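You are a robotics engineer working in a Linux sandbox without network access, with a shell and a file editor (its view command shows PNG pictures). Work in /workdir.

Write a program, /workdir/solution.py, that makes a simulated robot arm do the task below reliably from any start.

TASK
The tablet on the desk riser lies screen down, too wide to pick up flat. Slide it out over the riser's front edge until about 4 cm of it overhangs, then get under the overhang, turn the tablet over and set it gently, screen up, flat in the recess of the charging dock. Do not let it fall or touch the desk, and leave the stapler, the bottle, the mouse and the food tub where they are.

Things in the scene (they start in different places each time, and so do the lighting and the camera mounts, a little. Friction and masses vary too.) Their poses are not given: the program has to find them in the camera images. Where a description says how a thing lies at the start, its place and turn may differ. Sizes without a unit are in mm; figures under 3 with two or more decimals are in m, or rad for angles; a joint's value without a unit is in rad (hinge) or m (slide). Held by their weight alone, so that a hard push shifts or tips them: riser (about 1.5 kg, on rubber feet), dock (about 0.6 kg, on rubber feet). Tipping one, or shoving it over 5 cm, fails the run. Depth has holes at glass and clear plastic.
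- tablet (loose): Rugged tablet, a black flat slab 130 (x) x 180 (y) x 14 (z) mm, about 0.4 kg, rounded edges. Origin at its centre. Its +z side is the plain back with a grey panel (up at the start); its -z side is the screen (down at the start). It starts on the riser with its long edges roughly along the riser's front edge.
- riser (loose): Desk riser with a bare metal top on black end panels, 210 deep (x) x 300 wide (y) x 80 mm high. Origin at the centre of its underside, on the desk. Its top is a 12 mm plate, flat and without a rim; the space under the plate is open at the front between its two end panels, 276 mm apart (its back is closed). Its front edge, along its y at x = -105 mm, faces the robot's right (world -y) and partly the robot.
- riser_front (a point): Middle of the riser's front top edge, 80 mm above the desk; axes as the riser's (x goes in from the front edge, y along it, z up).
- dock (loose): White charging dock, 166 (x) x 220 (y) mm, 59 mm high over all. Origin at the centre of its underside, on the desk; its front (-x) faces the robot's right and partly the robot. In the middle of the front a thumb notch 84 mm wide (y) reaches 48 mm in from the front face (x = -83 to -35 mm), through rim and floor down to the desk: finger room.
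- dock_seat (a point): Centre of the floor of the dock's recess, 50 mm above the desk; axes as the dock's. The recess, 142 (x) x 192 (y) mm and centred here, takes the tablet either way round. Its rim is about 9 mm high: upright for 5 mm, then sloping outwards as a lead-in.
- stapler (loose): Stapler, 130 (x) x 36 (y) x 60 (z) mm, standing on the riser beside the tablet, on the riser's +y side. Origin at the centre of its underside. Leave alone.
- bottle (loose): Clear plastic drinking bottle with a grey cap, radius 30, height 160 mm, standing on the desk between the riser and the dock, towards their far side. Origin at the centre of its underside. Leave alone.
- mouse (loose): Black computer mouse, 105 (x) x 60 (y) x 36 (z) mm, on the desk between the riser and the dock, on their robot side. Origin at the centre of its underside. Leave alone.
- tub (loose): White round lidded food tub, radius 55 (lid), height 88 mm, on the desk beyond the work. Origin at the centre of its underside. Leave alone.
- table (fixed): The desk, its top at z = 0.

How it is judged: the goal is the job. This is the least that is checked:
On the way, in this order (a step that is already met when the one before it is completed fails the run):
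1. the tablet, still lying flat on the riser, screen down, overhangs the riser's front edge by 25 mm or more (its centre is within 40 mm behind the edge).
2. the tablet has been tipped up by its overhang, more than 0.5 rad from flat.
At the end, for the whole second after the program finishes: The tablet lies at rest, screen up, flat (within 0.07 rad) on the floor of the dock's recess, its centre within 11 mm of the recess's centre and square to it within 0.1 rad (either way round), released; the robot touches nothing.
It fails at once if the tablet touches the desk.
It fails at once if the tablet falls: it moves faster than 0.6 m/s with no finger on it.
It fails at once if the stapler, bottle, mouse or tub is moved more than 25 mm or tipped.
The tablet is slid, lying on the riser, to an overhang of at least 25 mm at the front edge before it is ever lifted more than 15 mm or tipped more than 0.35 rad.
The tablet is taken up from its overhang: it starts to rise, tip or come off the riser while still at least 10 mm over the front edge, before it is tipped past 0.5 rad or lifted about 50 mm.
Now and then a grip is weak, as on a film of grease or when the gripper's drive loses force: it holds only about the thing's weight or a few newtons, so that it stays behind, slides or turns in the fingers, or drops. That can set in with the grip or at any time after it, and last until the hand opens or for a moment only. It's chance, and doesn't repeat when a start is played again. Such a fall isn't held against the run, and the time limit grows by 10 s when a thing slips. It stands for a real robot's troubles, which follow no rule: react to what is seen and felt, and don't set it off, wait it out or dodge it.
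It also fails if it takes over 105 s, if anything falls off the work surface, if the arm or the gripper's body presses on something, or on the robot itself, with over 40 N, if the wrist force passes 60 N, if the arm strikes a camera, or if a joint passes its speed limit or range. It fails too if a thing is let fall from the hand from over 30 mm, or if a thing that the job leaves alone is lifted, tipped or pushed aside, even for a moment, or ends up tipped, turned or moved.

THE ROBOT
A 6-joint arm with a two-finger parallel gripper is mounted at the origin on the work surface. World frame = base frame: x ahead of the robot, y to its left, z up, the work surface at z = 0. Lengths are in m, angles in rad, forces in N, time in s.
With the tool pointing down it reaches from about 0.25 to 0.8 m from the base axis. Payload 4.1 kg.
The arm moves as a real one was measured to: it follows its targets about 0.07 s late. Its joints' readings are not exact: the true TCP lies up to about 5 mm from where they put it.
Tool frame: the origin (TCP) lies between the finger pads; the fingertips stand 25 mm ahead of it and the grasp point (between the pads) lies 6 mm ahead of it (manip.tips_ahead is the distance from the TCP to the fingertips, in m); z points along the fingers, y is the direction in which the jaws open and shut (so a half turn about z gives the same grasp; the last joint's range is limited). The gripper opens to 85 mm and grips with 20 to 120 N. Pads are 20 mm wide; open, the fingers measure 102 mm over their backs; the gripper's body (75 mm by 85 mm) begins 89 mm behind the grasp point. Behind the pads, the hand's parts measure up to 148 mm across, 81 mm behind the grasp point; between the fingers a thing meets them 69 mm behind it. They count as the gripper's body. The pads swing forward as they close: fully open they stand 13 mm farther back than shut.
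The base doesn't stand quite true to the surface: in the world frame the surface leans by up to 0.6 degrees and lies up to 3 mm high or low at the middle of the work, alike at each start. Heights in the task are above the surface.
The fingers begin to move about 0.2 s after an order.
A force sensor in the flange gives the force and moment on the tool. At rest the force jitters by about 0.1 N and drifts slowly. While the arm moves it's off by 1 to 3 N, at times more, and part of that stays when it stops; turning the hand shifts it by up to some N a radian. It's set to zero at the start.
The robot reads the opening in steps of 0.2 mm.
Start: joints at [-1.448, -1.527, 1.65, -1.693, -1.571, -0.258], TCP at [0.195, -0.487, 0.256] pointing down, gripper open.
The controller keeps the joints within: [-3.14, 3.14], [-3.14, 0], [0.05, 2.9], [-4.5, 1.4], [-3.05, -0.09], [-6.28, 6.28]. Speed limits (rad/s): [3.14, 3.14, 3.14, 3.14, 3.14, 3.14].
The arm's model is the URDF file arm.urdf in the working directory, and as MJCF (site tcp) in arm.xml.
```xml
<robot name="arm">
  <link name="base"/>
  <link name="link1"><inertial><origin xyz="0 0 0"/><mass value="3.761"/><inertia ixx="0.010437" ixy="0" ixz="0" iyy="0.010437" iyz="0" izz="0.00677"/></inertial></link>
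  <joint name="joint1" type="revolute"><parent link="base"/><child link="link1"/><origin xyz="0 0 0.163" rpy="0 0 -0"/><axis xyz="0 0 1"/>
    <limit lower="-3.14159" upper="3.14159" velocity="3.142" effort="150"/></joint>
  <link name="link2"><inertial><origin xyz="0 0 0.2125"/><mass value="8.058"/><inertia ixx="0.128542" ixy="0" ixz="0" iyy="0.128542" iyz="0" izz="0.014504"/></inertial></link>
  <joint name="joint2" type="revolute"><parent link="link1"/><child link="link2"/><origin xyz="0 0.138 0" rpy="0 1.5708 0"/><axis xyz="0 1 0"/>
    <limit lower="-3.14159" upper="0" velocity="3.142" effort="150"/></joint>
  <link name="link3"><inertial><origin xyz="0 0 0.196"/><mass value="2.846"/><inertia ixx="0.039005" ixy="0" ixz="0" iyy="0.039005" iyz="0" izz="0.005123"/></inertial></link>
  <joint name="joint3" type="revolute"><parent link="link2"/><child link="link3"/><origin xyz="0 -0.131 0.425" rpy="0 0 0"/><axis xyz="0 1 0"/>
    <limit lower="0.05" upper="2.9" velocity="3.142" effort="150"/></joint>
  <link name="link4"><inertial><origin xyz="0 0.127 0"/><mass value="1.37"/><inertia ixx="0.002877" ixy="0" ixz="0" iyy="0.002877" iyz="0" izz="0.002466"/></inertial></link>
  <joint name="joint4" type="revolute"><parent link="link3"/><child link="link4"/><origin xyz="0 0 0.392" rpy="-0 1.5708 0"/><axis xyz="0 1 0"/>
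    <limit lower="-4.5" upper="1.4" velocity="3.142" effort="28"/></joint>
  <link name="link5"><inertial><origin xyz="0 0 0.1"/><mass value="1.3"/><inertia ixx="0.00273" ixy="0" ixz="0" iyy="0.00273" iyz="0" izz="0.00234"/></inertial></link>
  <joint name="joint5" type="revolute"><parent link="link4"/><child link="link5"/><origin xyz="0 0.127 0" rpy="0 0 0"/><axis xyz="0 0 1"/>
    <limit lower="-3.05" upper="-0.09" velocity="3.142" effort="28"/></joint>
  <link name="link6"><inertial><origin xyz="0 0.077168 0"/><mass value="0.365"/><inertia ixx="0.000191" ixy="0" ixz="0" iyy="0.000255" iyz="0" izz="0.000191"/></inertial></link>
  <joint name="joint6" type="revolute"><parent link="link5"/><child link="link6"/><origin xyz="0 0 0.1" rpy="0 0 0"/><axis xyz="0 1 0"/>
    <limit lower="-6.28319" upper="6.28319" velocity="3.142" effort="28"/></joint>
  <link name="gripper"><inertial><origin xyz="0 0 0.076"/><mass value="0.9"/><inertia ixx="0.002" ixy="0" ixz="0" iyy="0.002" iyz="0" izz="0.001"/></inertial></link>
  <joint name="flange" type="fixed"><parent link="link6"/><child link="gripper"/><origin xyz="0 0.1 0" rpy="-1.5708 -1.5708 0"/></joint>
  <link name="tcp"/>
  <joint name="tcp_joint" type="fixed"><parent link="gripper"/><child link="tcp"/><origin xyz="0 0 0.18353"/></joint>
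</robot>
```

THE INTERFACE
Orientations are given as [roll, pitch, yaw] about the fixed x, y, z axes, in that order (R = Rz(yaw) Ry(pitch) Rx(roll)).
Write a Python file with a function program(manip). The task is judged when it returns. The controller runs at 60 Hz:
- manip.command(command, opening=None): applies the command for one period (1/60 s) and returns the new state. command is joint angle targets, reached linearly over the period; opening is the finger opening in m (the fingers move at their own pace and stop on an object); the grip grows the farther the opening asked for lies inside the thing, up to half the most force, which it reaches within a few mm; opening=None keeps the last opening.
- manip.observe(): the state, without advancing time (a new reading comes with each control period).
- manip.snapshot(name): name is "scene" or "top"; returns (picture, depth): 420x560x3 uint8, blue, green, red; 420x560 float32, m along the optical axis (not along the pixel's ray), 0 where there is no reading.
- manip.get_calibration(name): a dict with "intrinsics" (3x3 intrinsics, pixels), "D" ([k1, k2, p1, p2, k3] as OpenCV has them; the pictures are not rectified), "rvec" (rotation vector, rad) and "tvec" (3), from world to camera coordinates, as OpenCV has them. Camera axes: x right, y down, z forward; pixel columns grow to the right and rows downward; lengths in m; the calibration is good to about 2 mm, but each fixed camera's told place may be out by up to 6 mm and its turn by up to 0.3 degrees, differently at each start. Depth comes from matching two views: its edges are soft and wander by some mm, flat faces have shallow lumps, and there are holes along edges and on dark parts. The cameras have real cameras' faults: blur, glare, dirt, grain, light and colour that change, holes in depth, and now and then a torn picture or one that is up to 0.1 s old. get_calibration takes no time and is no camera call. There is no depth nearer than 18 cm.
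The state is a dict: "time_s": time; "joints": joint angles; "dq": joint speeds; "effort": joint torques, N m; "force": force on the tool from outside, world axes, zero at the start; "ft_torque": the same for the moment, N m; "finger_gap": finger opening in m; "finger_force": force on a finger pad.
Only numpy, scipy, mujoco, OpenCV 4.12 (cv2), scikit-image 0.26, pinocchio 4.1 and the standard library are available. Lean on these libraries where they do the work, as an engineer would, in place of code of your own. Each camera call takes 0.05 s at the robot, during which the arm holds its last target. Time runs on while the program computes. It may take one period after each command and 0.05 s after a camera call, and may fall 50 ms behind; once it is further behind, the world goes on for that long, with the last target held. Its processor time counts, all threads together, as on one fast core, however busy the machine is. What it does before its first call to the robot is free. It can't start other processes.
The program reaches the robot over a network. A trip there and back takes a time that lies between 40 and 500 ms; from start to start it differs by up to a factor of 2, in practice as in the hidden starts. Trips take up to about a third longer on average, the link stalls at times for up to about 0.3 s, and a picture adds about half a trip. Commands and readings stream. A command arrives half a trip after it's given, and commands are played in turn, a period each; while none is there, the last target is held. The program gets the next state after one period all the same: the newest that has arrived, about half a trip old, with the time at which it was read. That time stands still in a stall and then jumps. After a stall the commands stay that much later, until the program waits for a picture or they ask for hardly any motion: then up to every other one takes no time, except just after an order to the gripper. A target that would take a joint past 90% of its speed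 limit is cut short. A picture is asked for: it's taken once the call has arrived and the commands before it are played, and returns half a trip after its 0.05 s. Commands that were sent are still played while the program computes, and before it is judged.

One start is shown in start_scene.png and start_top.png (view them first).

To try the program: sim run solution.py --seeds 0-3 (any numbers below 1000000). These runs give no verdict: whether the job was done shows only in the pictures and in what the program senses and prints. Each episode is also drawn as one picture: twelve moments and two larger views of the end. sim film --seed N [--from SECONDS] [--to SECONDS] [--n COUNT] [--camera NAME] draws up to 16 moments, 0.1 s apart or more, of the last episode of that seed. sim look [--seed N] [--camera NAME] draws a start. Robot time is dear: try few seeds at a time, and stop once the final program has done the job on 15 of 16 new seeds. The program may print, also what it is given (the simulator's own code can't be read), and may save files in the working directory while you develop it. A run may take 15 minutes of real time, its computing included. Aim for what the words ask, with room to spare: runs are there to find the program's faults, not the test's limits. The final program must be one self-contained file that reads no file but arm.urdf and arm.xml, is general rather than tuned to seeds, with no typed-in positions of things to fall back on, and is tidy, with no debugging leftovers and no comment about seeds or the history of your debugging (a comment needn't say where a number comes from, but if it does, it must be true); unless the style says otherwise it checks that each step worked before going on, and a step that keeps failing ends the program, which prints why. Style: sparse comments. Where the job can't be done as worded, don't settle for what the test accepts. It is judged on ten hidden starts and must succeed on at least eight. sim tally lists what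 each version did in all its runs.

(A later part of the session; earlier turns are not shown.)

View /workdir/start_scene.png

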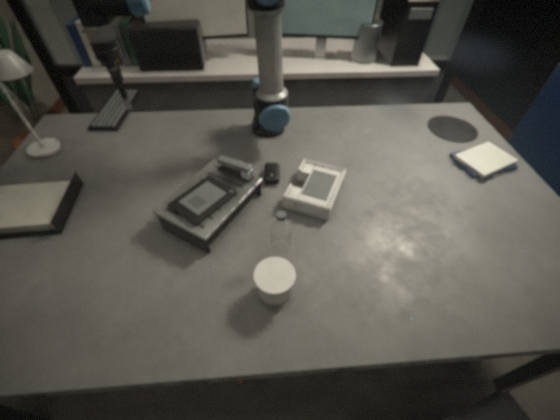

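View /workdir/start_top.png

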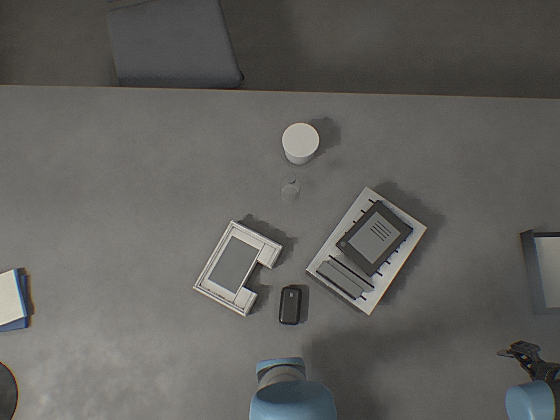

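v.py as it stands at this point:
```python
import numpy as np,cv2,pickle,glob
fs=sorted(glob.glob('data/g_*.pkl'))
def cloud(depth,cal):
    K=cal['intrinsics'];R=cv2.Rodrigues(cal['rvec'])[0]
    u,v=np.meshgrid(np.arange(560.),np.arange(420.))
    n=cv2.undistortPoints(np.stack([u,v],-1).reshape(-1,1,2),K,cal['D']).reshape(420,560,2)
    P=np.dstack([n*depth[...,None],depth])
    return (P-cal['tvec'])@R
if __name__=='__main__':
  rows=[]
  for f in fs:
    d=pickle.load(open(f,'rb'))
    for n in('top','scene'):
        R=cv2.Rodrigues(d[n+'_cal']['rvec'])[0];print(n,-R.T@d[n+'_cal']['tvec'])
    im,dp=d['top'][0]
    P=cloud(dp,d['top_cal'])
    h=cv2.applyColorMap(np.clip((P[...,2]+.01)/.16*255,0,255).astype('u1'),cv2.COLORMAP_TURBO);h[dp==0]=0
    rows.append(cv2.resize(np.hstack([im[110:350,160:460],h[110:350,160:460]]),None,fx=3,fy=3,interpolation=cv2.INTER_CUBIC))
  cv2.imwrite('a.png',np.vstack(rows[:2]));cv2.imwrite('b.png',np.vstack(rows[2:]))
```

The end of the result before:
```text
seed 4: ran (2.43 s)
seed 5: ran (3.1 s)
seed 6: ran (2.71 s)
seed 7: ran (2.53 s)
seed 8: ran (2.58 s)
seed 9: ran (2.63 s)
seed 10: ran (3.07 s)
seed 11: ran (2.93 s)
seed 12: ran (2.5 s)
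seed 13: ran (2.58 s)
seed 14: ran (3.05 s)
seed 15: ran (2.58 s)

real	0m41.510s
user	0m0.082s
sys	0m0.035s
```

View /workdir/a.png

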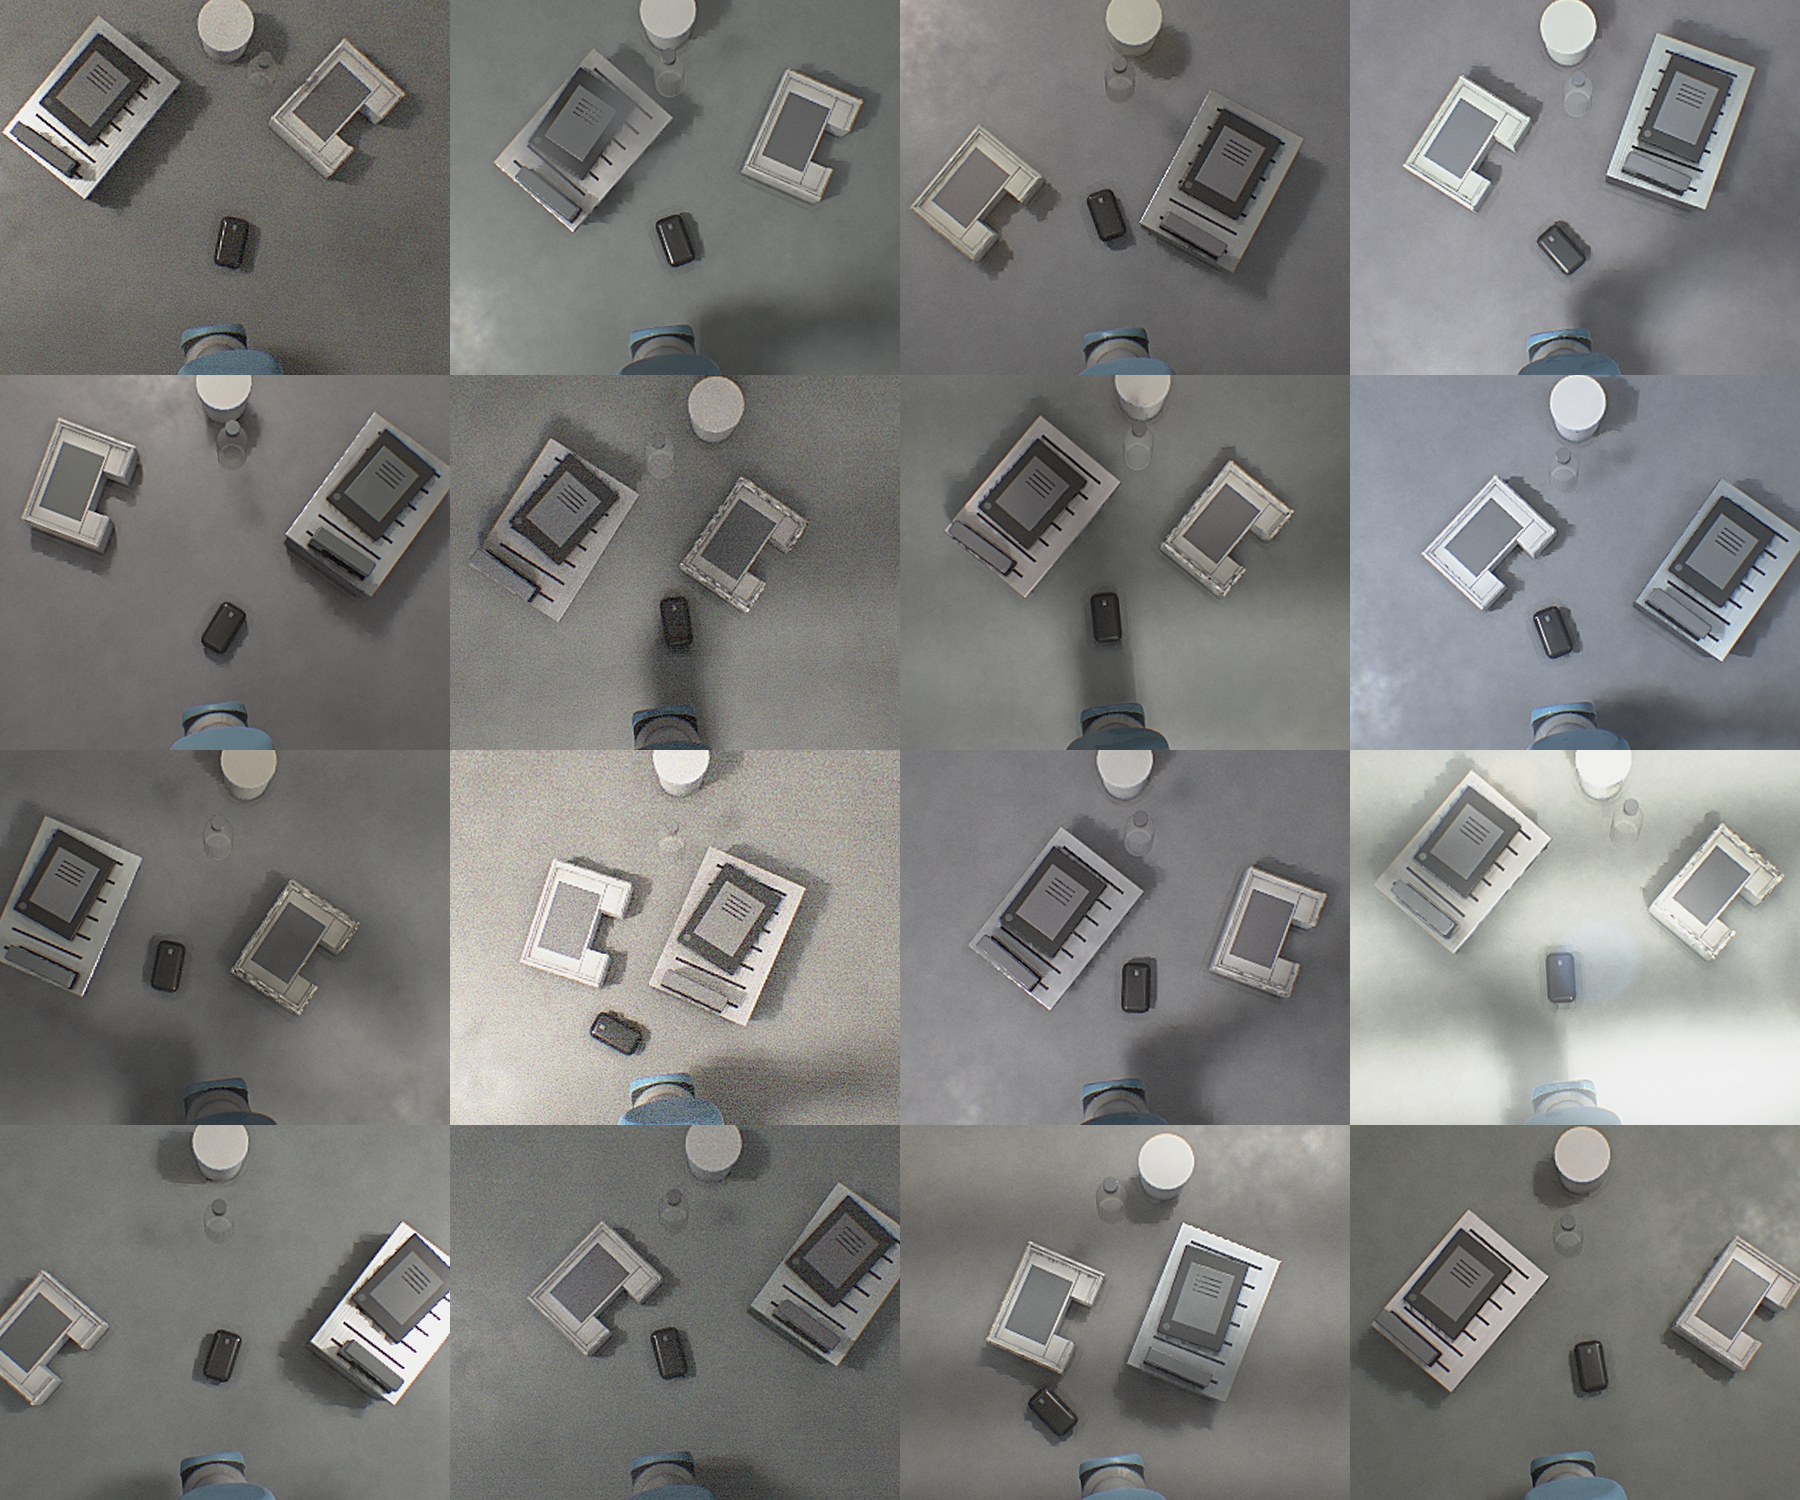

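```bash
cd /workdir; cat > perc.py <<'E'
import cv2
import numpy as np
from scipy import ndimage
from scipy.spatial.transform import Rotation

cv2.setNumThreads(1)

TABLET = np.array([0.130, 0.180, 0.014])
RISER = np.array([0.210, 0.300, 0.080])
DOCK = np.array([0.166, 0.220, 0.059])
SEAT_Z = 0.050
NOTCH_X, NOTCH_HALF = -0.035, 0.042


class Failure(Exception):
    pass


def frame(x=0.0, y=0.0, z=0.0, yaw=0.0, pitch=0.0):
    T = np.eye(4)
    T[:3, :3] = Rotation.from_euler("ZY", [yaw, pitch]).as_matrix()
    T[:3, 3] = x, y, z
    return T


def apply(T, points):
    return np.asarray(points) @ T[:3, :3].T + T[:3, 3]


def yaw_of(T):
    return np.arctan2(T[1, 0], T[0, 0])


def rectangle(size):
    return np.array([[1, -1], [1, 1], [-1, 1], [-1, -1]]) * size[:2] / 2


DOCK_OUTLINE = np.vstack([rectangle(DOCK)[:3],
                          [[-DOCK[0] / 2, NOTCH_HALF], [NOTCH_X, NOTCH_HALF],
                           [NOTCH_X, -NOTCH_HALF], [-DOCK[0] / 2, -NOTCH_HALF]],
                          rectangle(DOCK)[3:]])


class Camera:
    """The top camera. Its results are in the desk frame, fitted to the first view."""

    def __init__(self, manip):
        self.manip = manip
        cal = manip.get_calibration("top")
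        self.K, self.D = np.array(cal["intrinsics"], float), np.array(cal["D"], float)
        self.pose = np.eye(4)
        self.pose[:3, :3] = Rotation.from_rotvec(cal["rvec"]).as_matrix()
        self.pose[:3, 3] = cal["tvec"]
        pixels = np.dstack(np.meshgrid(np.arange(560.0), np.arange(420.0))).reshape(-1, 1, 2)
        rays = cv2.undistortPoints(pixels, self.K, self.D).reshape(420, 560, 2)
        self.rays = np.dstack([rays, np.ones((420, 560))])
        self.desk = None

    def look(self, count):
        shots = [self.manip.snapshot("top") for _ in range(count)]
        self.grey = np.median([cv2.cvtColor(p, cv2.COLOR_BGR2GRAY) for p, _ in shots], 0).astype("f4")
        depths = np.array([d for _, d in shots])
        seen = (depths > 0).sum(0)
        depth = np.where(seen > 0, depths.sum(0) / np.maximum(seen, 1), np.nan)
        self.cloud = apply(np.linalg.inv(self.pose), self.rays * depth[..., None])
        if self.desk is None:
            self.level()
        self.height = self.cloud[..., 2].astype("f4")

    def level(self):
        p = self.cloud[::3, ::3].reshape(-1, 3)
        p = p[(p[:, 0] > 0.15) & (p[:, 0] < 0.85) & (abs(p[:, 1]) < 0.6) & (abs(p[:, 2]) < 0.03)]
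        A, plane = np.c_[p[:, :2], np.ones(len(p))], np.array([0, 0, np.median(p[:, 2])])
        for band in (0.015, 0.008, 0.005):
            near = abs(A @ plane - p[:, 2]) < band
            plane = np.linalg.lstsq(A[near], p[near, 2], rcond=None)[0]
        self.desk = frame(z=plane[2])
        self.desk[:3, :3] = Rotation.from_rotvec([plane[1], -plane[0], 0]).as_matrix()
        self.pose = self.pose @ self.desk
        self.cloud = apply(np.linalg.inv(self.desk), self.cloud)

    def sample(self, image, T, xy):
        """Image values at the points xy of the plane z = 0 of the frame T."""
        flat = xy.reshape(-1, 2)
        p = apply(self.pose @ T, np.c_[flat, np.zeros(len(flat))])
        uv = cv2.projectPoints(p, np.zeros(3), np.zeros(3), self.K, self.D)[0]
        uv = uv.reshape(-1, xy.shape[-2], 2).astype("f4")
        return cv2.remap(image, uv, None, cv2.INTER_LINEAR,
                         borderMode=cv2.BORDER_REPLICATE).reshape(xy.shape[:-1])

    def search(self, mask, plane, reach, outline, yaws, cell=0.005):
        """Best match of an outline to a mask, within reach of the plane's origin."""
        xs, ys = (np.arange(-r, r, cell) for r in reach)
        view = self.sample(mask.astype("f4"), plane, np.dstack(np.meshgrid(xs, ys)))
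        half = int(np.linalg.norm(outline, axis=1).max() / cell) + 4
        best = (-np.inf, None)
        for yaw in yaws:
            inside = np.zeros((2 * half + 1,) * 2, "u1")
            corners = outline @ frame(yaw=yaw)[:2, :2].T / cell + half
            cv2.fillPoly(inside, [np.round(corners * 16).astype("i4")], 1, shift=4)
            ring = cv2.dilate(inside, np.ones((7, 7))) - inside
            kernel = (inside / inside.sum() - ring / ring.sum()).astype("f4")
            match = cv2.filter2D(view, -1, kernel, borderType=cv2.BORDER_CONSTANT)
            _, score, _, (i, j) = cv2.minMaxLoc(match)
            if score > best[0]:
                best = (score, plane @ frame(xs[i], ys[j], yaw=yaw))
        return best

    def refine(self, image, T, outline, cap, reach):
        """Shifts T in its plane to where the image drops most across the outline."""
        points, normals = [], []
        for a, b in zip(outline, np.roll(outline, -1, 0)):
            length = np.linalg.norm(b - a)
            along = np.arange(0.008, length - 0.007, 0.003) / length
            points += [a + s * (b - a) for s in along]
            normals += [np.array([b[1] - a[1], a[0] - b[0]]) / length] * len(along)
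        points, normals = np.array(points), np.array(normals)
        lever = points[:, 0] * normals[:, 1] - points[:, 1] * normals[:, 0]
        radius = abs(lever).max()
        step = 0.00025
        for r in (reach, reach / 3, reach / 8):
            offsets = np.arange(-2.5 * r - 0.003, 2.5 * r + 0.003, step)
            profile = self.sample(image, T, points[:, None] + offsets[:, None] * normals[:, None])
            drop = -ndimage.gaussian_filter1d(profile, 0.0012 / step, axis=1, order=1) * 0.005 / step
            drop = np.tanh(ndimage.uniform_filter1d(np.nan_to_num(drop), 3, axis=0) / cap)
            grid = np.linspace(-r, r, 11)
            moves = np.stack(np.meshgrid(grid, grid, grid / radius), -1).reshape(-1, 3)
            index = np.rint((moves @ np.c_[normals, lever].T - offsets[0]) / step).astype(int)
            scores = drop[np.arange(len(points)), index].mean(1)
            dx, dy, turn = moves[scores.argmax()]
            T = T @ frame(dx, dy, yaw=turn)
        return scores.max(), T
E
cat > t1.py <<'E'
from perc import *
import pickle,glob,time
class M:
    def __init__(s,d): s.d=d;s.i=0
    def get_calibration(s,n): return s.d['top_cal']
    def snapshot(s,n): s.i+=1;return s.d['top'][(s.i-1)%len(s.d['top'])]
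def patch(c,T,img=None,h=.13,w=.17):
    g=np.dstack(np.meshgrid(np.arange(-h,h,.001),np.arange(-w,w,.001)))
    return c.sample(c.grey if img is None else img,T,g)
if __name__=='__main__':
  A=[];B=[];C=[];L=[];H=[]
  for f in sorted(glob.glob('data/g_*.pkl')):
    c=Camera(M(pickle.load(open(f,'rb'))));t=time.process_time();c.look(3);h=c.height
    yaws=np.radians(np.arange(25,100,4))
    s1,R=c.search((h>.066)&(h<.15),frame(.5,0,.08),(.4,.65),rectangle(RISER),yaws)
    s2,D=c.search((h>.04)&(h<.068),frame(.5,0,.059),(.4,.65),DOCK_OUTLINE,yaws)
    r1,R=c.refine(np.clip(h,.02,.08),R,rectangle(RISER),.05,.01)
    r2,D=c.refine(np.clip(h,.01,.055),D,DOCK_OUTLINE,.05,.01)
    s3,T=c.search((h>.087)&(h<.105),R@frame(z=.014),(.2,.2),rectangle(TABLET),np.radians(np.arange(-90,90,4)))
    r3,T1=c.refine(np.clip(h,.08,.094),T,rectangle(TABLET),.01,.01)
    r4,T2=c.refine(-np.log(c.grey+10),T1@frame(z=-.004),rectangle(TABLET),.3,.006)
    p=lambda T:np.round([*T[:2,3]*1000,np.degrees(yaw_of(T))],1)
    print(np.round([s1,s2,s3,r1,r2,r3,r4],2),p(R),p(D),p(np.linalg.inv(R)@T2),p(np.linalg.inv(T1)@T2),round(time.process_time()-t,2),np.round(apply(c.desk,[.5,0,0])[2]*1000,1))
    A.append(patch(c,R));B.append(patch(c,D));C.append(patch(c,T2));L.append((R,D,T2,c.cloud,c.desk));H.append(patch(c,D,h))
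  pickle.dump(L,open('lay.pkl','wb'))
  def show(P,o,n):
    out=[]
    for p in P:
        p=cv2.cvtColor(np.clip(p/np.percentile(p,99)*240,0,255).astype('u1'),cv2.COLOR_GRAY2BGR)
        for a,b in zip(o,np.roll(o,-1,0)):
            for s in np.linspace(0,1,12):
                q=np.round((a+s*(b-a))*1000+[130,170]).astype(int);p[q[1],q[0]]=(0,0,255);cv2.circle(p,tuple(q),1,(0,0,255))
        out.append(p)
    cv2.imwrite(n,np.vstack([np.hstack(out[i:i+6]) for i in(0,5,10)]))
  show(A,rectangle(RISER),'a.png');show(B,DOCK_OUTLINE,'b.png');show(C,rectangle(TABLET),'c.png')
  cv2.imwrite('d.png',cv2.resize(np.hstack([np.mean([p/np.percentile(p,99)*240 for p in X],0) for X in(B,C)]+[np.nanmean(H,0)*4000]),None,fx=2.4,fy=2.4))
E
python3 t1.py
```

View /workdir/a.png

View /workdir/b.png

View /workdir/d.png

```text
[0.91 0.9  0.9  0.41 0.35 0.5  0.94] [631.1 263.5  50.9] [ 638.7 -225.6   47.2] [ 14.9 -30.   -0.8] [ 0.8 -2.4  0.3] 2.75 -3.0
[0.92 0.9  0.92 0.48 0.38 0.52 0.64] [566.5 180.8  49. ] [ 581.4 -255.7   66.5] [ 20.7 -19.8   5.8] [-0.4 -0.8  0.3] 2.39 -1.2
[0.93 0.91 0.91 0.45 0.4  0.5  0.87] [ 486.5 -190.6   62.1] [466.6 299.2  50.5] [  0.3 -33.5  -0.4] [-3.2 -0.4  1.7] 1.85 -4.0
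[0.9  0.92 0.9  0.44 0.36 0.48 0.69] [ 601.5 -205.6   70.6] [566.  216.5  57.7] [ -0.2 -21.1  -2.4] [-0.4  2.5  1. ] 2.09 0.3
[0.9  0.9  0.89 0.4  0.3  0.52 0.91] [ 583.6 -287.3   54.1] [633.6 294.4  69. ] [  9.8 -40.8  -5.2] [ 0.6 -2.8  2.2] 1.84 -2.3
[0.91 0.91 0.91 0.46 0.4  0.52 0.88] [537.6 237.8  57.3] [ 513.3 -138.7   55.5] [  3.6 -42.7  -8.4] [-0.   0.4  0.6] 2.1 -1.9
[0.92 0.9  0.89 0.42 0.43 0.54 0.94] [584.5 183.9  50.2] [ 546.2 -204.3   51.2] [ 12.  -17.9  -1.3] [ 0.8 -0.1  0.2] 1.77 -7.2
[0.9  0.91 0.89 0.48 0.4  0.53 0.75] [ 457.  -286.3   55.1] [516.  173.4  46.9] [ 20.8 -29.9  -0.4] [-2.8 -1.2  0.8] 2.6 -4.1
[0.91 0.9  0.9  0.46 0.43 0.5  0.86] [534.7 317.6  66.7] [ 456.3 -138.5   56.3] [ 11.5 -37.7  -5.3] [0.  0.1 0. ] 2.11 -1.1
[0.9  0.9  0.91 0.51 0.4  0.56 0.76] [ 474.4 -101.2   66.6] [504.  197.8  71.9] [  8.6 -31.6  -8.9] [-1.1 -1.1  0.2] 2.1 1.7
[0.9  0.9  0.9  0.46 0.38 0.53 0.91] [512.5 137.3  52.2] [ 488.1 -286.4   70.1] [ 20.9 -18.7   1.4] [-0.4  1.2 -0.8] 2.35 -3.8
[0.92 0.9  0.91 0.4  0.37 0.51 0.85] [621.9 221.5  49.3] [ 569.5 -284.5   50.1] [ 15.2 -34.2   3.6] [-0.4  0.1  1.1] 2.03 -2.5
[0.91 0.92 0.9  0.42 0.38 0.52 0.95] [ 471.7 -339.6   52.7] [425.7 374.1  48.6] [ 18.1 -44.8  -6.6] [-0.8  0.4  1.4] 2.47 -5.4
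[0.91 0.93 0.9  0.45 0.39 0.51 0.95] [ 547.6 -317.8   54.8] [524.9 160.5  45.7] [ 20.7 -38.9  -7.5] [-0.4 -0.   1.1] 2.3 -3.4
[0.89 0.91 0.91 0.43 0.39 0.55 0.83] [ 472.8 -153.9   68.7] [485.8 160.1  66.1] [ 12.1 -21.1   1.6] [-1.4  2.  -1.8] 2.66 -0.7
[0.92 0.89 0.89 0.4  0.4  0.53 1.  ] [495.5 226.6  49.9] [ 493.2 -325.5   55.9] [ 21.9 -20.9   1.2] [ 0.5  0.8 -0.1] 2.09 -0.0
[ WARN:0@32.265] global loadsave.cpp:1063 imwrite_ Unsupported depth image for selected encoder is fallbacked to CV_8U.
```

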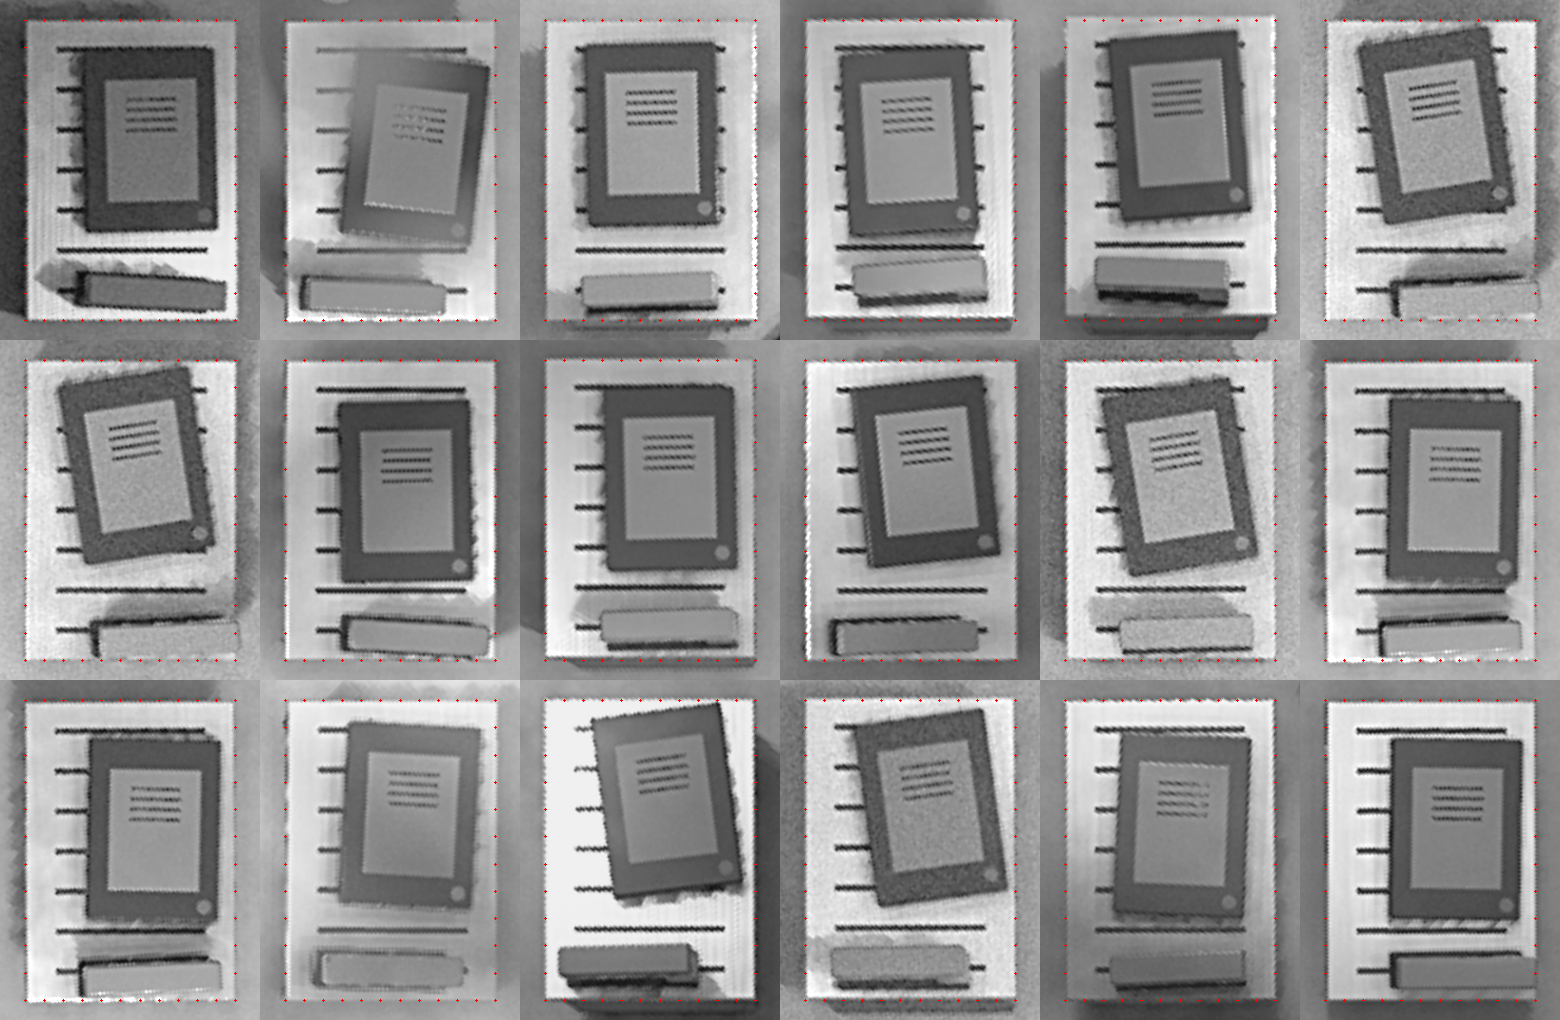

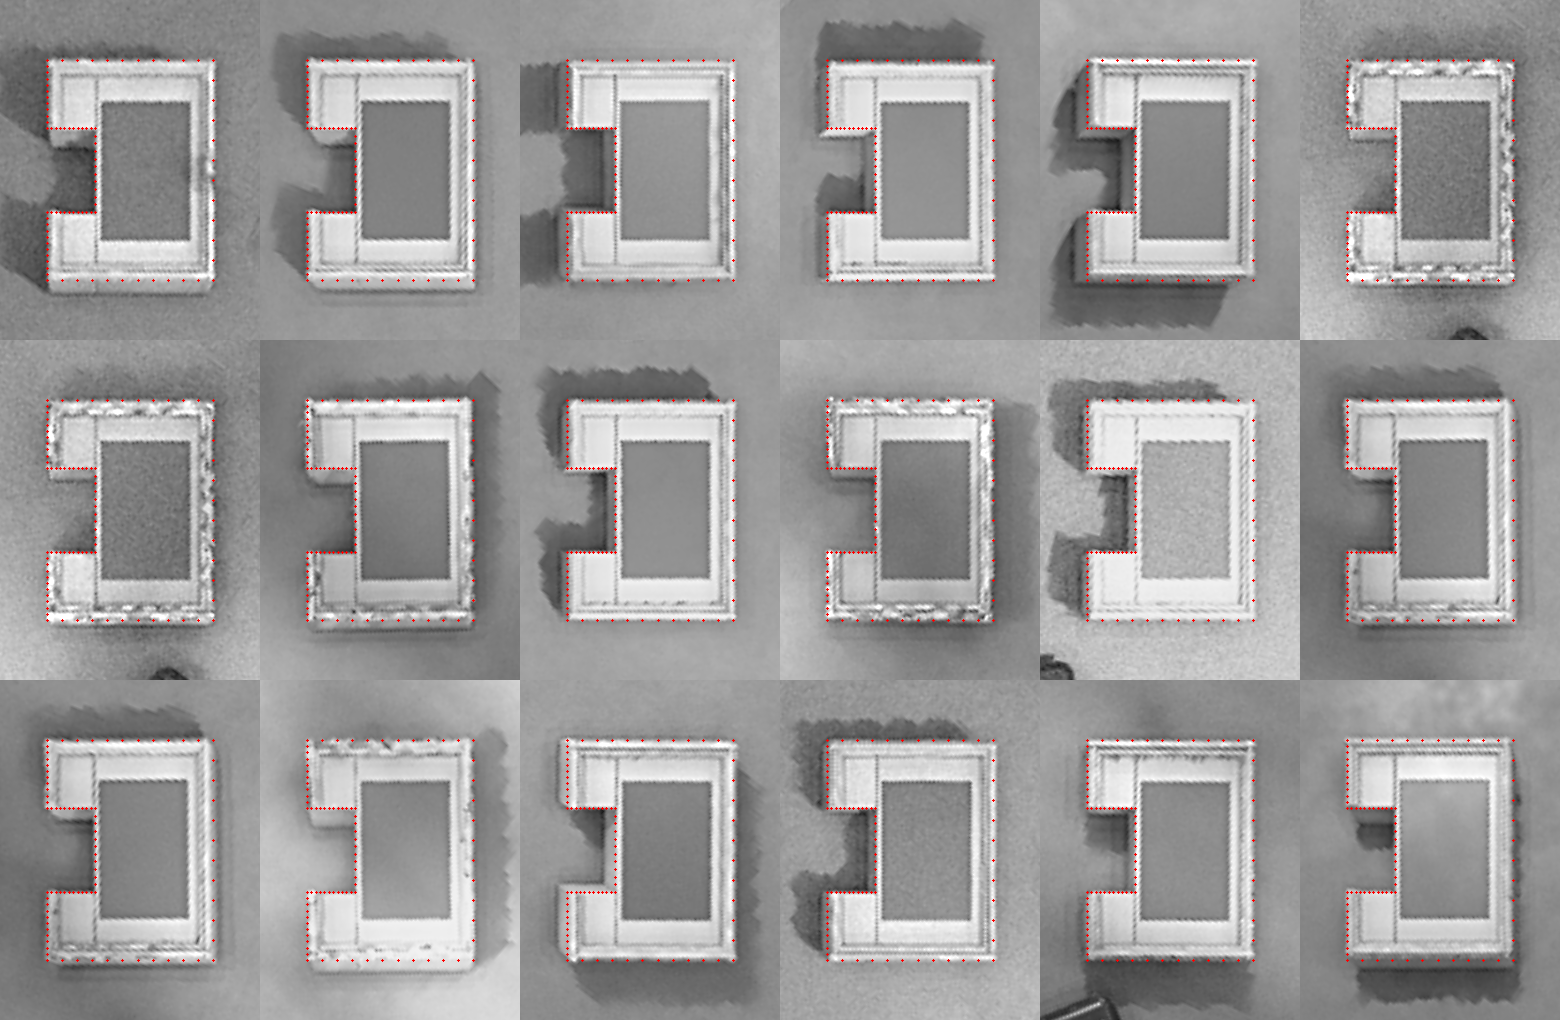

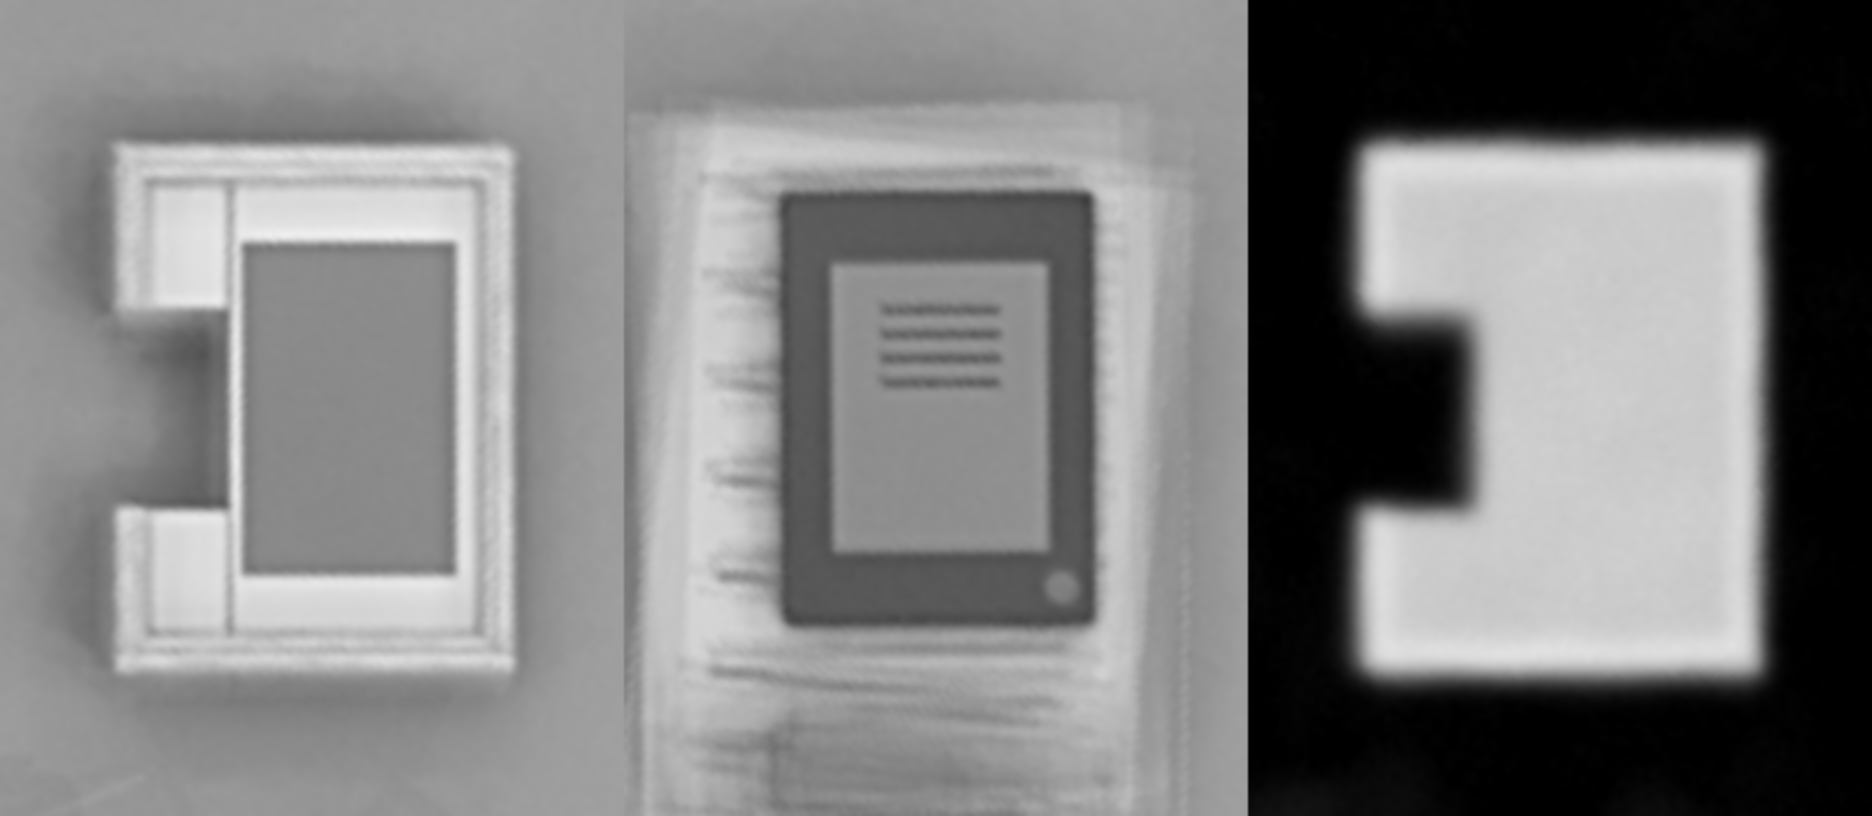

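```bash
cd /workdir; cat > k1.py <<'E'
import mujoco,numpy as np,pickle
from perc import *
spec=mujoco.MjSpec.from_file('arm.xml')
CAPS=[('world',0,0,0,0,0,.1,.076),('link1',0,0,-.03,0,0,.02,.062),('link1',0,0,0,0,.15,0,.062),('link2',0,0,0,0,0,.425,.056),('link2',0,-.13,.425,0,.01,.425,.062),
('link3',0,0,0,0,0,.392,.044),('link3',0,-.02,.392,0,.12,.392,.044),('link5',0,0,-.02,0,0,.1,.044),('link6',0,-.02,0,0,.1,0,.044),('gripper',0,0,0,0,0,.1,.048)]
for c in CAPS:
    spec.body(c[0]).add_geom(type=mujoco.mjtGeom.mjGEOM_CAPSULE,fromto=c[1:7],size=[c[7],0,0])
m=spec.compile();d=mujoco.MjData(m)
def fk(q):
    d.qpos[:]=q;mujoco.mj_kinematics(m,d);T=np.eye(4);T[:3,:3]=d.site_xmat[0].reshape(3,3);T[:3,3]=d.site_xpos[0];return T
def ik(T,q):
    q=q.copy();J=np.zeros((6,6))
    for i in range(50):
        C=fk(q);e=np.r_[T[:3,3]-C[:3,3],Rotation.from_matrix(T[:3,:3]@C[:3,:3].T).as_rotvec()]
        if abs(e).max()<1e-6:return q
        mujoco.mj_comPos(m,d);mujoco.mj_jacSite(m,d,J[:3],J[3:],0)
        s=np.linalg.solve(J.T@J+1e-6*np.eye(6),J.T@e);q+=s/max(1,abs(s).max()/.3)
    return q*np.nan
def mat(p):
    T=np.eye(4);T[:3,3]=p[:3];T[:3,:3]=Rotation.from_euler('ZYZ',[p[3],np.pi/2+p[4],p[5]]).as_matrix();return T
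q0=np.array([-1.448,-1.527,1.65,-1.693,-1.571,-.258])
print(fk(q0).round(2))
def hand(S,phi,th,g):
    a=np.array([np.cos(th),0,-np.sin(th)]);n=np.array([np.sin(th),0,np.cos(th)])
    C=np.array([-.13*np.cos(phi),0,.13*np.sin(phi)])
    return np.r_[apply(S,C+n*g/2+a*.003),yaw_of(S),th,np.pi/2]
def go(p):
    q=q0;p0=np.array([.195,-.487,.256,p[3],np.pi/2,np.pi/2])
    pm=p.copy();pm[4]=np.pi/2
    for a,b in((p0,pm),(pm,p)):
      for s in np.linspace(0,1,12):q=ik(mat(a+s*(b-a)),q)
    return q
def selfd(q):
    fk(q);return min((mujoco.mj_geomDistance(m,d,i,j,.3,None),i,j) for i,j in[(i,j) for i in(0,1,2,3) for j in(5,6,7,8,9) if (i,j)!=(3,5)]+[(5,9)])
if __name__=='__main__':
  for x,y,yaw in[(.42,.14,45),(.42,.14,70),(.42,.25,45),(.425,.374,48),(.46,.16,45),(.466,.3,50),(.516,.173,47),(.485,.16,66),(.42,-.14,45),(.42,-.14,72),(.64,-.35,45),(.64,.37,45),(.64,.37,72)]:
    print(x,y,yaw)
    for th in(25,35,45,55):
        S=frame(x,y,.05,np.radians(yaw))@frame(.065);t=np.radians(th);o=''
        for phi,g in((0,.06),(t,.014)):
            q=go(hand(S,phi,t,g));sd=selfd(q);o+=f'{q.round(2)} {sd[0]*1000:.0f}{sd[1:]} w1z {d.xpos[4,2]:.2f} | '
        print('  ',th,o)
E
python3 k1.py
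```

```text
[[ 0.37 -0.93 -0.    0.2 ]
 [-0.93 -0.37  0.   -0.49]
 [-0.   -0.   -1.    0.26]
 [ 0.    0.    0.    1.  ]]
0.42 0.14 45
   25 [-1.03 -1.91  2.88 -2.07 -0.49  2.62] -11(3, 7) w1z 0.24 | [-1.01 -2.1   2.81 -1.84 -0.49  2.64] 15(3, 7) w1z 0.27 | 
   35 [-0.87 -1.91  2.85 -2.39 -0.62  3.  ] -6(3, 7) w1z 0.25 | [-0.81 -2.12  2.75 -2.16 -0.61  3.09] 33(3, 7) w1z 0.30 | 
   45 [-0.69 -1.88  2.79 -2.57 -0.79  3.28] 17(3, 7) w1z 0.26 | [-0.59 -2.06  2.63 -2.33 -0.8   3.41] 72(3, 7) w1z 0.33 | 
   55 [-0.51 -1.84  2.69 -2.6  -0.99  3.47] 51(3, 7) w1z 0.28 | [-0.38 -1.97  2.48 -2.35 -1.02  3.63] 121(3, 7) w1z 0.36 | 
0.42 0.14 70
   25 [-0.83 -1.51  2.47 -1.74 -0.64  2.25] 129(3, 7) w1z 0.27 | [-0.83 -1.61  2.43 -1.62 -0.64  2.25] 141(3, 7) w1z 0.30 | 
   35 [-0.75 -1.61  2.49 -1.94 -0.72  2.5 ] 120(3, 7) w1z 0.28 | [-0.72 -1.75  2.42 -1.76 -0.7   2.54] 143(3, 7) w1z 0.34 | 
   45 [-0.65 -1.67  2.49 -2.11 -0.83  2.73] 119(3, 7) w1z 0.30 | [-0.58 -1.82  2.38 -1.9  -0.81  2.82] 140(5, 9) w1z 0.37 | 
   55 [-0.53 -1.69  2.47 -2.23 -0.97  2.93] 125(3, 7) w1z 0.31 | [-0.42 -1.83  2.31 -1.99 -0.96  3.06] 133(5, 9) w1z 0.40 | 
0.42 0.25 45
   25 [-0.55 -0.81  2.99 -4.22 -0.49  3.66] -52(2, 7) w1z 0.15 | [-0.53 -1.29  2.98 -3.75 -0.5   3.69] -52(2, 7) w1z 0.18 | 
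   35 [-0.39 -1.36  2.9  -3.62 -0.72  3.78] -23(2, 7) w1z 0.19 | [-0.34 -1.76  2.82 -3.19 -0.74  3.84] 6(3, 7) w1z 0.24 | 
   45 [-0.23 -1.59  2.79 -3.25 -0.93  3.86] 19(3, 7) w1z 0.22 | [-0.16 -1.85  2.63 -2.89 -0.96  3.94] 71(3, 7) w1z 0.29 | 
   55 [-0.1  -1.66  2.66 -2.99 -1.11  3.93] 63(3, 7) w1z 0.26 | [-0.   -1.82  2.44 -2.65 -1.15  4.02] 124(5, 9) w1z 0.35 | 
0.425 0.374 48
   25 [ 0.05 -0.89  2.71 -4.38 -0.88  4.31] 41(3, 8) w1z 0.11 | [ 0.06 -1.08  2.71 -4.2  -0.88  4.32] 57(3, 8) w1z 0.15 | 
   35 [ 0.13 -1.16  2.67 -3.91 -1.01  4.26] 70(3, 7) w1z 0.16 | [ 0.16 -1.42  2.63 -3.62 -1.03  4.28] 83(3, 7) w1z 0.22 | 
   45 [ 0.21 -1.35  2.59 -3.49 -1.14  4.24] 93(3, 7) w1z 0.21 | [ 0.25 -1.57  2.47 -3.16 -1.17  4.27] 123(5, 9) w1z 0.28 | 
   55 [ 0.28 -1.44  2.48 -3.15 -1.26  4.24] 117(5, 9) w1z 0.25 | [ 0.34 -1.59  2.28 -2.81 -1.29  4.29] 116(5, 9) w1z 0.34 | 
0.46 0.16 45
   25 [-0.8  -1.45  2.87 -2.96 -0.44  3.12] -14(3, 7) w1z 0.20 | [-0.78 -1.7   2.83 -2.71 -0.44  3.14] 0(3, 7) w1z 0.23 | 
   35 [-0.66 -1.57  2.8  -2.97 -0.62  3.35] 12(3, 7) w1z 0.22 | [-0.62 -1.82  2.72 -2.7  -0.63  3.42] 42(3, 7) w1z 0.27 | 
   45 [-0.52 -1.64  2.71 -2.89 -0.82  3.51] 45(3, 7) w1z 0.24 | [-0.44 -1.85  2.57 -2.61 -0.84  3.61] 93(3, 7) w1z 0.31 | 
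   55 [-0.38 -1.67  2.6  -2.78 -1.02  3.62] 82(3, 7) w1z 0.27 | [-0.27 -1.81  2.4  -2.49 -1.05  3.75] 129(5, 9) w1z 0.36 | 
0.466 0.3 50
   25 [-0.27 -0.97  2.73 -4.05 -0.6   3.97] 50(0, 6) w1z 0.13 | [-0.26 -1.17  2.73 -3.87 -0.61  3.98] 49(3, 7) w1z 0.16 | 
   35 [-0.17 -1.24  2.68 -3.64 -0.79  3.94] 62(3, 7) w1z 0.18 | [-0.14 -1.49  2.63 -3.36 -0.81  3.97] 78(3, 7) w1z 0.23 | 
   45 [-0.06 -1.41  2.59 -3.29 -0.96  3.95] 89(3, 7) w1z 0.22 | [-0.01 -1.61  2.47 -2.99 -0.99  4.  ] 127(3, 7) w1z 0.29 | 
   55 [ 0.03 -1.47  2.48 -3.02 -1.13  3.97] 124(3, 7) w1z 0.25 | [ 0.11 -1.62  2.29 -2.7  -1.16  4.05] 123(5, 9) w1z 0.35 | 
0.516 0.173 47
   25 [-0.61 -1.19  2.69 -3.36 -0.46  3.46] 55(3, 7) w1z 0.17 | [-0.6  -1.36  2.68 -3.19 -0.46  3.48] 58(3, 7) w1z 0.20 | 
   35 [-0.51 -1.36  2.63 -3.17 -0.65  3.54] 74(3, 7) w1z 0.20 | [-0.48 -1.56  2.57 -2.95 -0.66  3.59] 93(3, 7) w1z 0.26 | 
   45 [-0.4  -1.46  2.55 -2.99 -0.84  3.61] 102(3, 7) w1z 0.24 | [-0.34 -1.64  2.43 -2.74 -0.86  3.69] 137(5, 9) w1z 0.31 | 
   55 [-0.29 -1.49  2.45 -2.82 -1.03  3.68] 130(5, 9) w1z 0.27 | [-0.21 -1.63  2.26 -2.55 -1.06  3.78] 128(5, 9) w1z 0.36 | 
0.485 0.16 66
   25 [-0.68 -1.41  2.45 -2.1  -0.51  2.57] 132(3, 7) w1z 0.24 | [-0.68 -1.51  2.42 -1.98 -0.5   2.59] 142(3, 7) w1z 0.28 | 
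   35 [-0.6  -1.47  2.45 -2.29 -0.63  2.83] 132(3, 7) w1z 0.26 | [-0.57 -1.61  2.38 -2.13 -0.63  2.87] 146(5, 9) w1z 0.31 | 
   45 [-0.51 -1.51  2.42 -2.39 -0.79  3.02] 140(3, 7) w1z 0.28 | [-0.45 -1.66  2.31 -2.2  -0.79  3.1 ] 141(5, 9) w1z 0.35 | 
   55 [-0.4  -1.52  2.37 -2.43 -0.96  3.17] 133(5, 9) w1z 0.30 | [-0.3  -1.66  2.21 -2.2  -0.96  3.28] 133(5, 9) w1z 0.38 | 
0.42 -0.14 45
   25 [-1.39 -1.38  2.28 -1.59 -0.73  2.12] 143(5, 9) w1z 0.27 | [-1.38 -1.46  2.25 -1.48 -0.72  2.13] 143(5, 9) w1z 0.31 | 
   35 [-1.32 -1.48  2.32 -1.78 -0.79  2.34] 140(5, 9) w1z 0.29 | [-1.3  -1.6   2.26 -1.62 -0.78  2.37] 141(5, 9) w1z 0.35 | 
   45 [-1.24 -1.55  2.34 -1.95 -0.88  2.54] 137(5, 9) w1z 0.31 | [-1.19 -1.7   2.25 -1.74 -0.86  2.6 ] 137(5, 9) w1z 0.38 | 
   55 [-1.14 -1.6   2.35 -2.08 -1.    2.72] 131(5, 9) w1z 0.32 | [-1.05 -1.75  2.21 -1.85 -0.98  2.83] 132(5, 9) w1z 0.41 | 
0.42 -0.14 72
   25 [-1.18 -1.13  1.87 -1.3  -0.94  1.92] 134(5, 9) w1z 0.28 | [-1.17 -1.18  1.85 -1.22 -0.94  1.92] 134(5, 9) w1z 0.31 | 
   35 [-1.14 -1.23  1.94 -1.47 -0.98  2.06] 132(5, 9) w1z 0.31 | [-1.12 -1.33  1.9  -1.34 -0.97  2.07] 133(5, 9) w1z 0.36 | 
   45 [-1.09 -1.33  2.01 -1.65 -1.04  2.2 ] 129(5, 9) w1z 0.33 | [-1.06 -1.46  1.94 -1.47 -1.02  2.23] 130(5, 9) w1z 0.40 | 
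   55 [-1.03 -1.4   2.07 -1.81 -1.12  2.33] 125(5, 9) w1z 0.34 | [-0.96 -1.56  1.98 -1.59 -1.1   2.39] 126(5, 9) w1z 0.43 | 
0.64 -0.35 45
   25 [-1.12 -0.82  1.42 -1.56 -0.54  2.45] 149(5, 9) w1z 0.25 | [-1.12 -0.87  1.4  -1.5  -0.54  2.46] 149(5, 9) w1z 0.29 | 
   35 [-1.08 -0.88  1.46 -1.76 -0.67  2.65] 145(5, 9) w1z 0.27 | [-1.07 -0.95  1.42 -1.67 -0.66  2.68] 145(5, 9) w1z 0.33 | 
   45 [-1.03 -0.92  1.48 -1.89 -0.81  2.8 ] 139(5, 9) w1z 0.29 | [-1.   -1.    1.41 -1.77 -0.81  2.84] 140(5, 9) w1z 0.37 | 
   55 [-0.97 -0.94  1.47 -1.97 -0.97  2.91] 133(5, 9) w1z 0.31 | [-0.92 -1.03  1.36 -1.81 -0.97  2.98] 133(5, 9) w1z 0.40 | 
0.64 0.37 45
   25 [ 0.05 -0.87  2.18 -3.88 -0.91  4.34] 135(5, 9) w1z 0.11 | [ 0.05 -0.97  2.18 -3.79 -0.92  4.35] 135(5, 9) w1z 0.15 | 
   35 [ 0.09 -1.    2.15 -3.55 -1.02  4.26] 130(5, 9) w1z 0.16 | [ 0.1  -1.12  2.11 -3.4  -1.03  4.28] 130(5, 9) w1z 0.22 | 
   45 [ 0.13 -1.08  2.08 -3.24 -1.13  4.22] 125(5, 9) w1z 0.21 | [ 0.16 -1.19  1.98 -3.03 -1.14  4.24] 124(5, 9) w1z 0.28 | 
   55 [ 0.18 -1.11  1.97 -2.95 -1.24  4.2 ] 119(5, 9) w1z 0.25 | [ 0.22 -1.2   1.79 -2.7  -1.26  4.23] 118(5, 9) w1z 0.34 | 
0.64 0.37 72
   25 [-0.1  -0.92  2.   -3.07 -0.48  3.61] 150(5, 9) w1z 0.15 | [-0.1  -0.99  1.99 -3.   -0.48  3.62] 150(5, 9) w1z 0.19 | 
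   35 [-0.05 -1.    1.96 -2.88 -0.66  3.58] 145(5, 9) w1z 0.20 | [-0.03 -1.1   1.92 -2.77 -0.66  3.61] 145(5, 9) w1z 0.25 | 
   45 [ 0.01 -1.05  1.9  -2.72 -0.84  3.59] 139(5, 9) w1z 0.24 | [ 0.05 -1.15  1.81 -2.57 -0.85  3.63] 138(5, 9) w1z 0.31 | 
   55 [ 0.08 -1.07  1.81 -2.57 -1.01  3.61] 131(5, 9) w1z 0.27 | [ 0.13 -1.15  1.66 -2.37 -1.03  3.67] 130(5, 9) w1z 0.36 |
```

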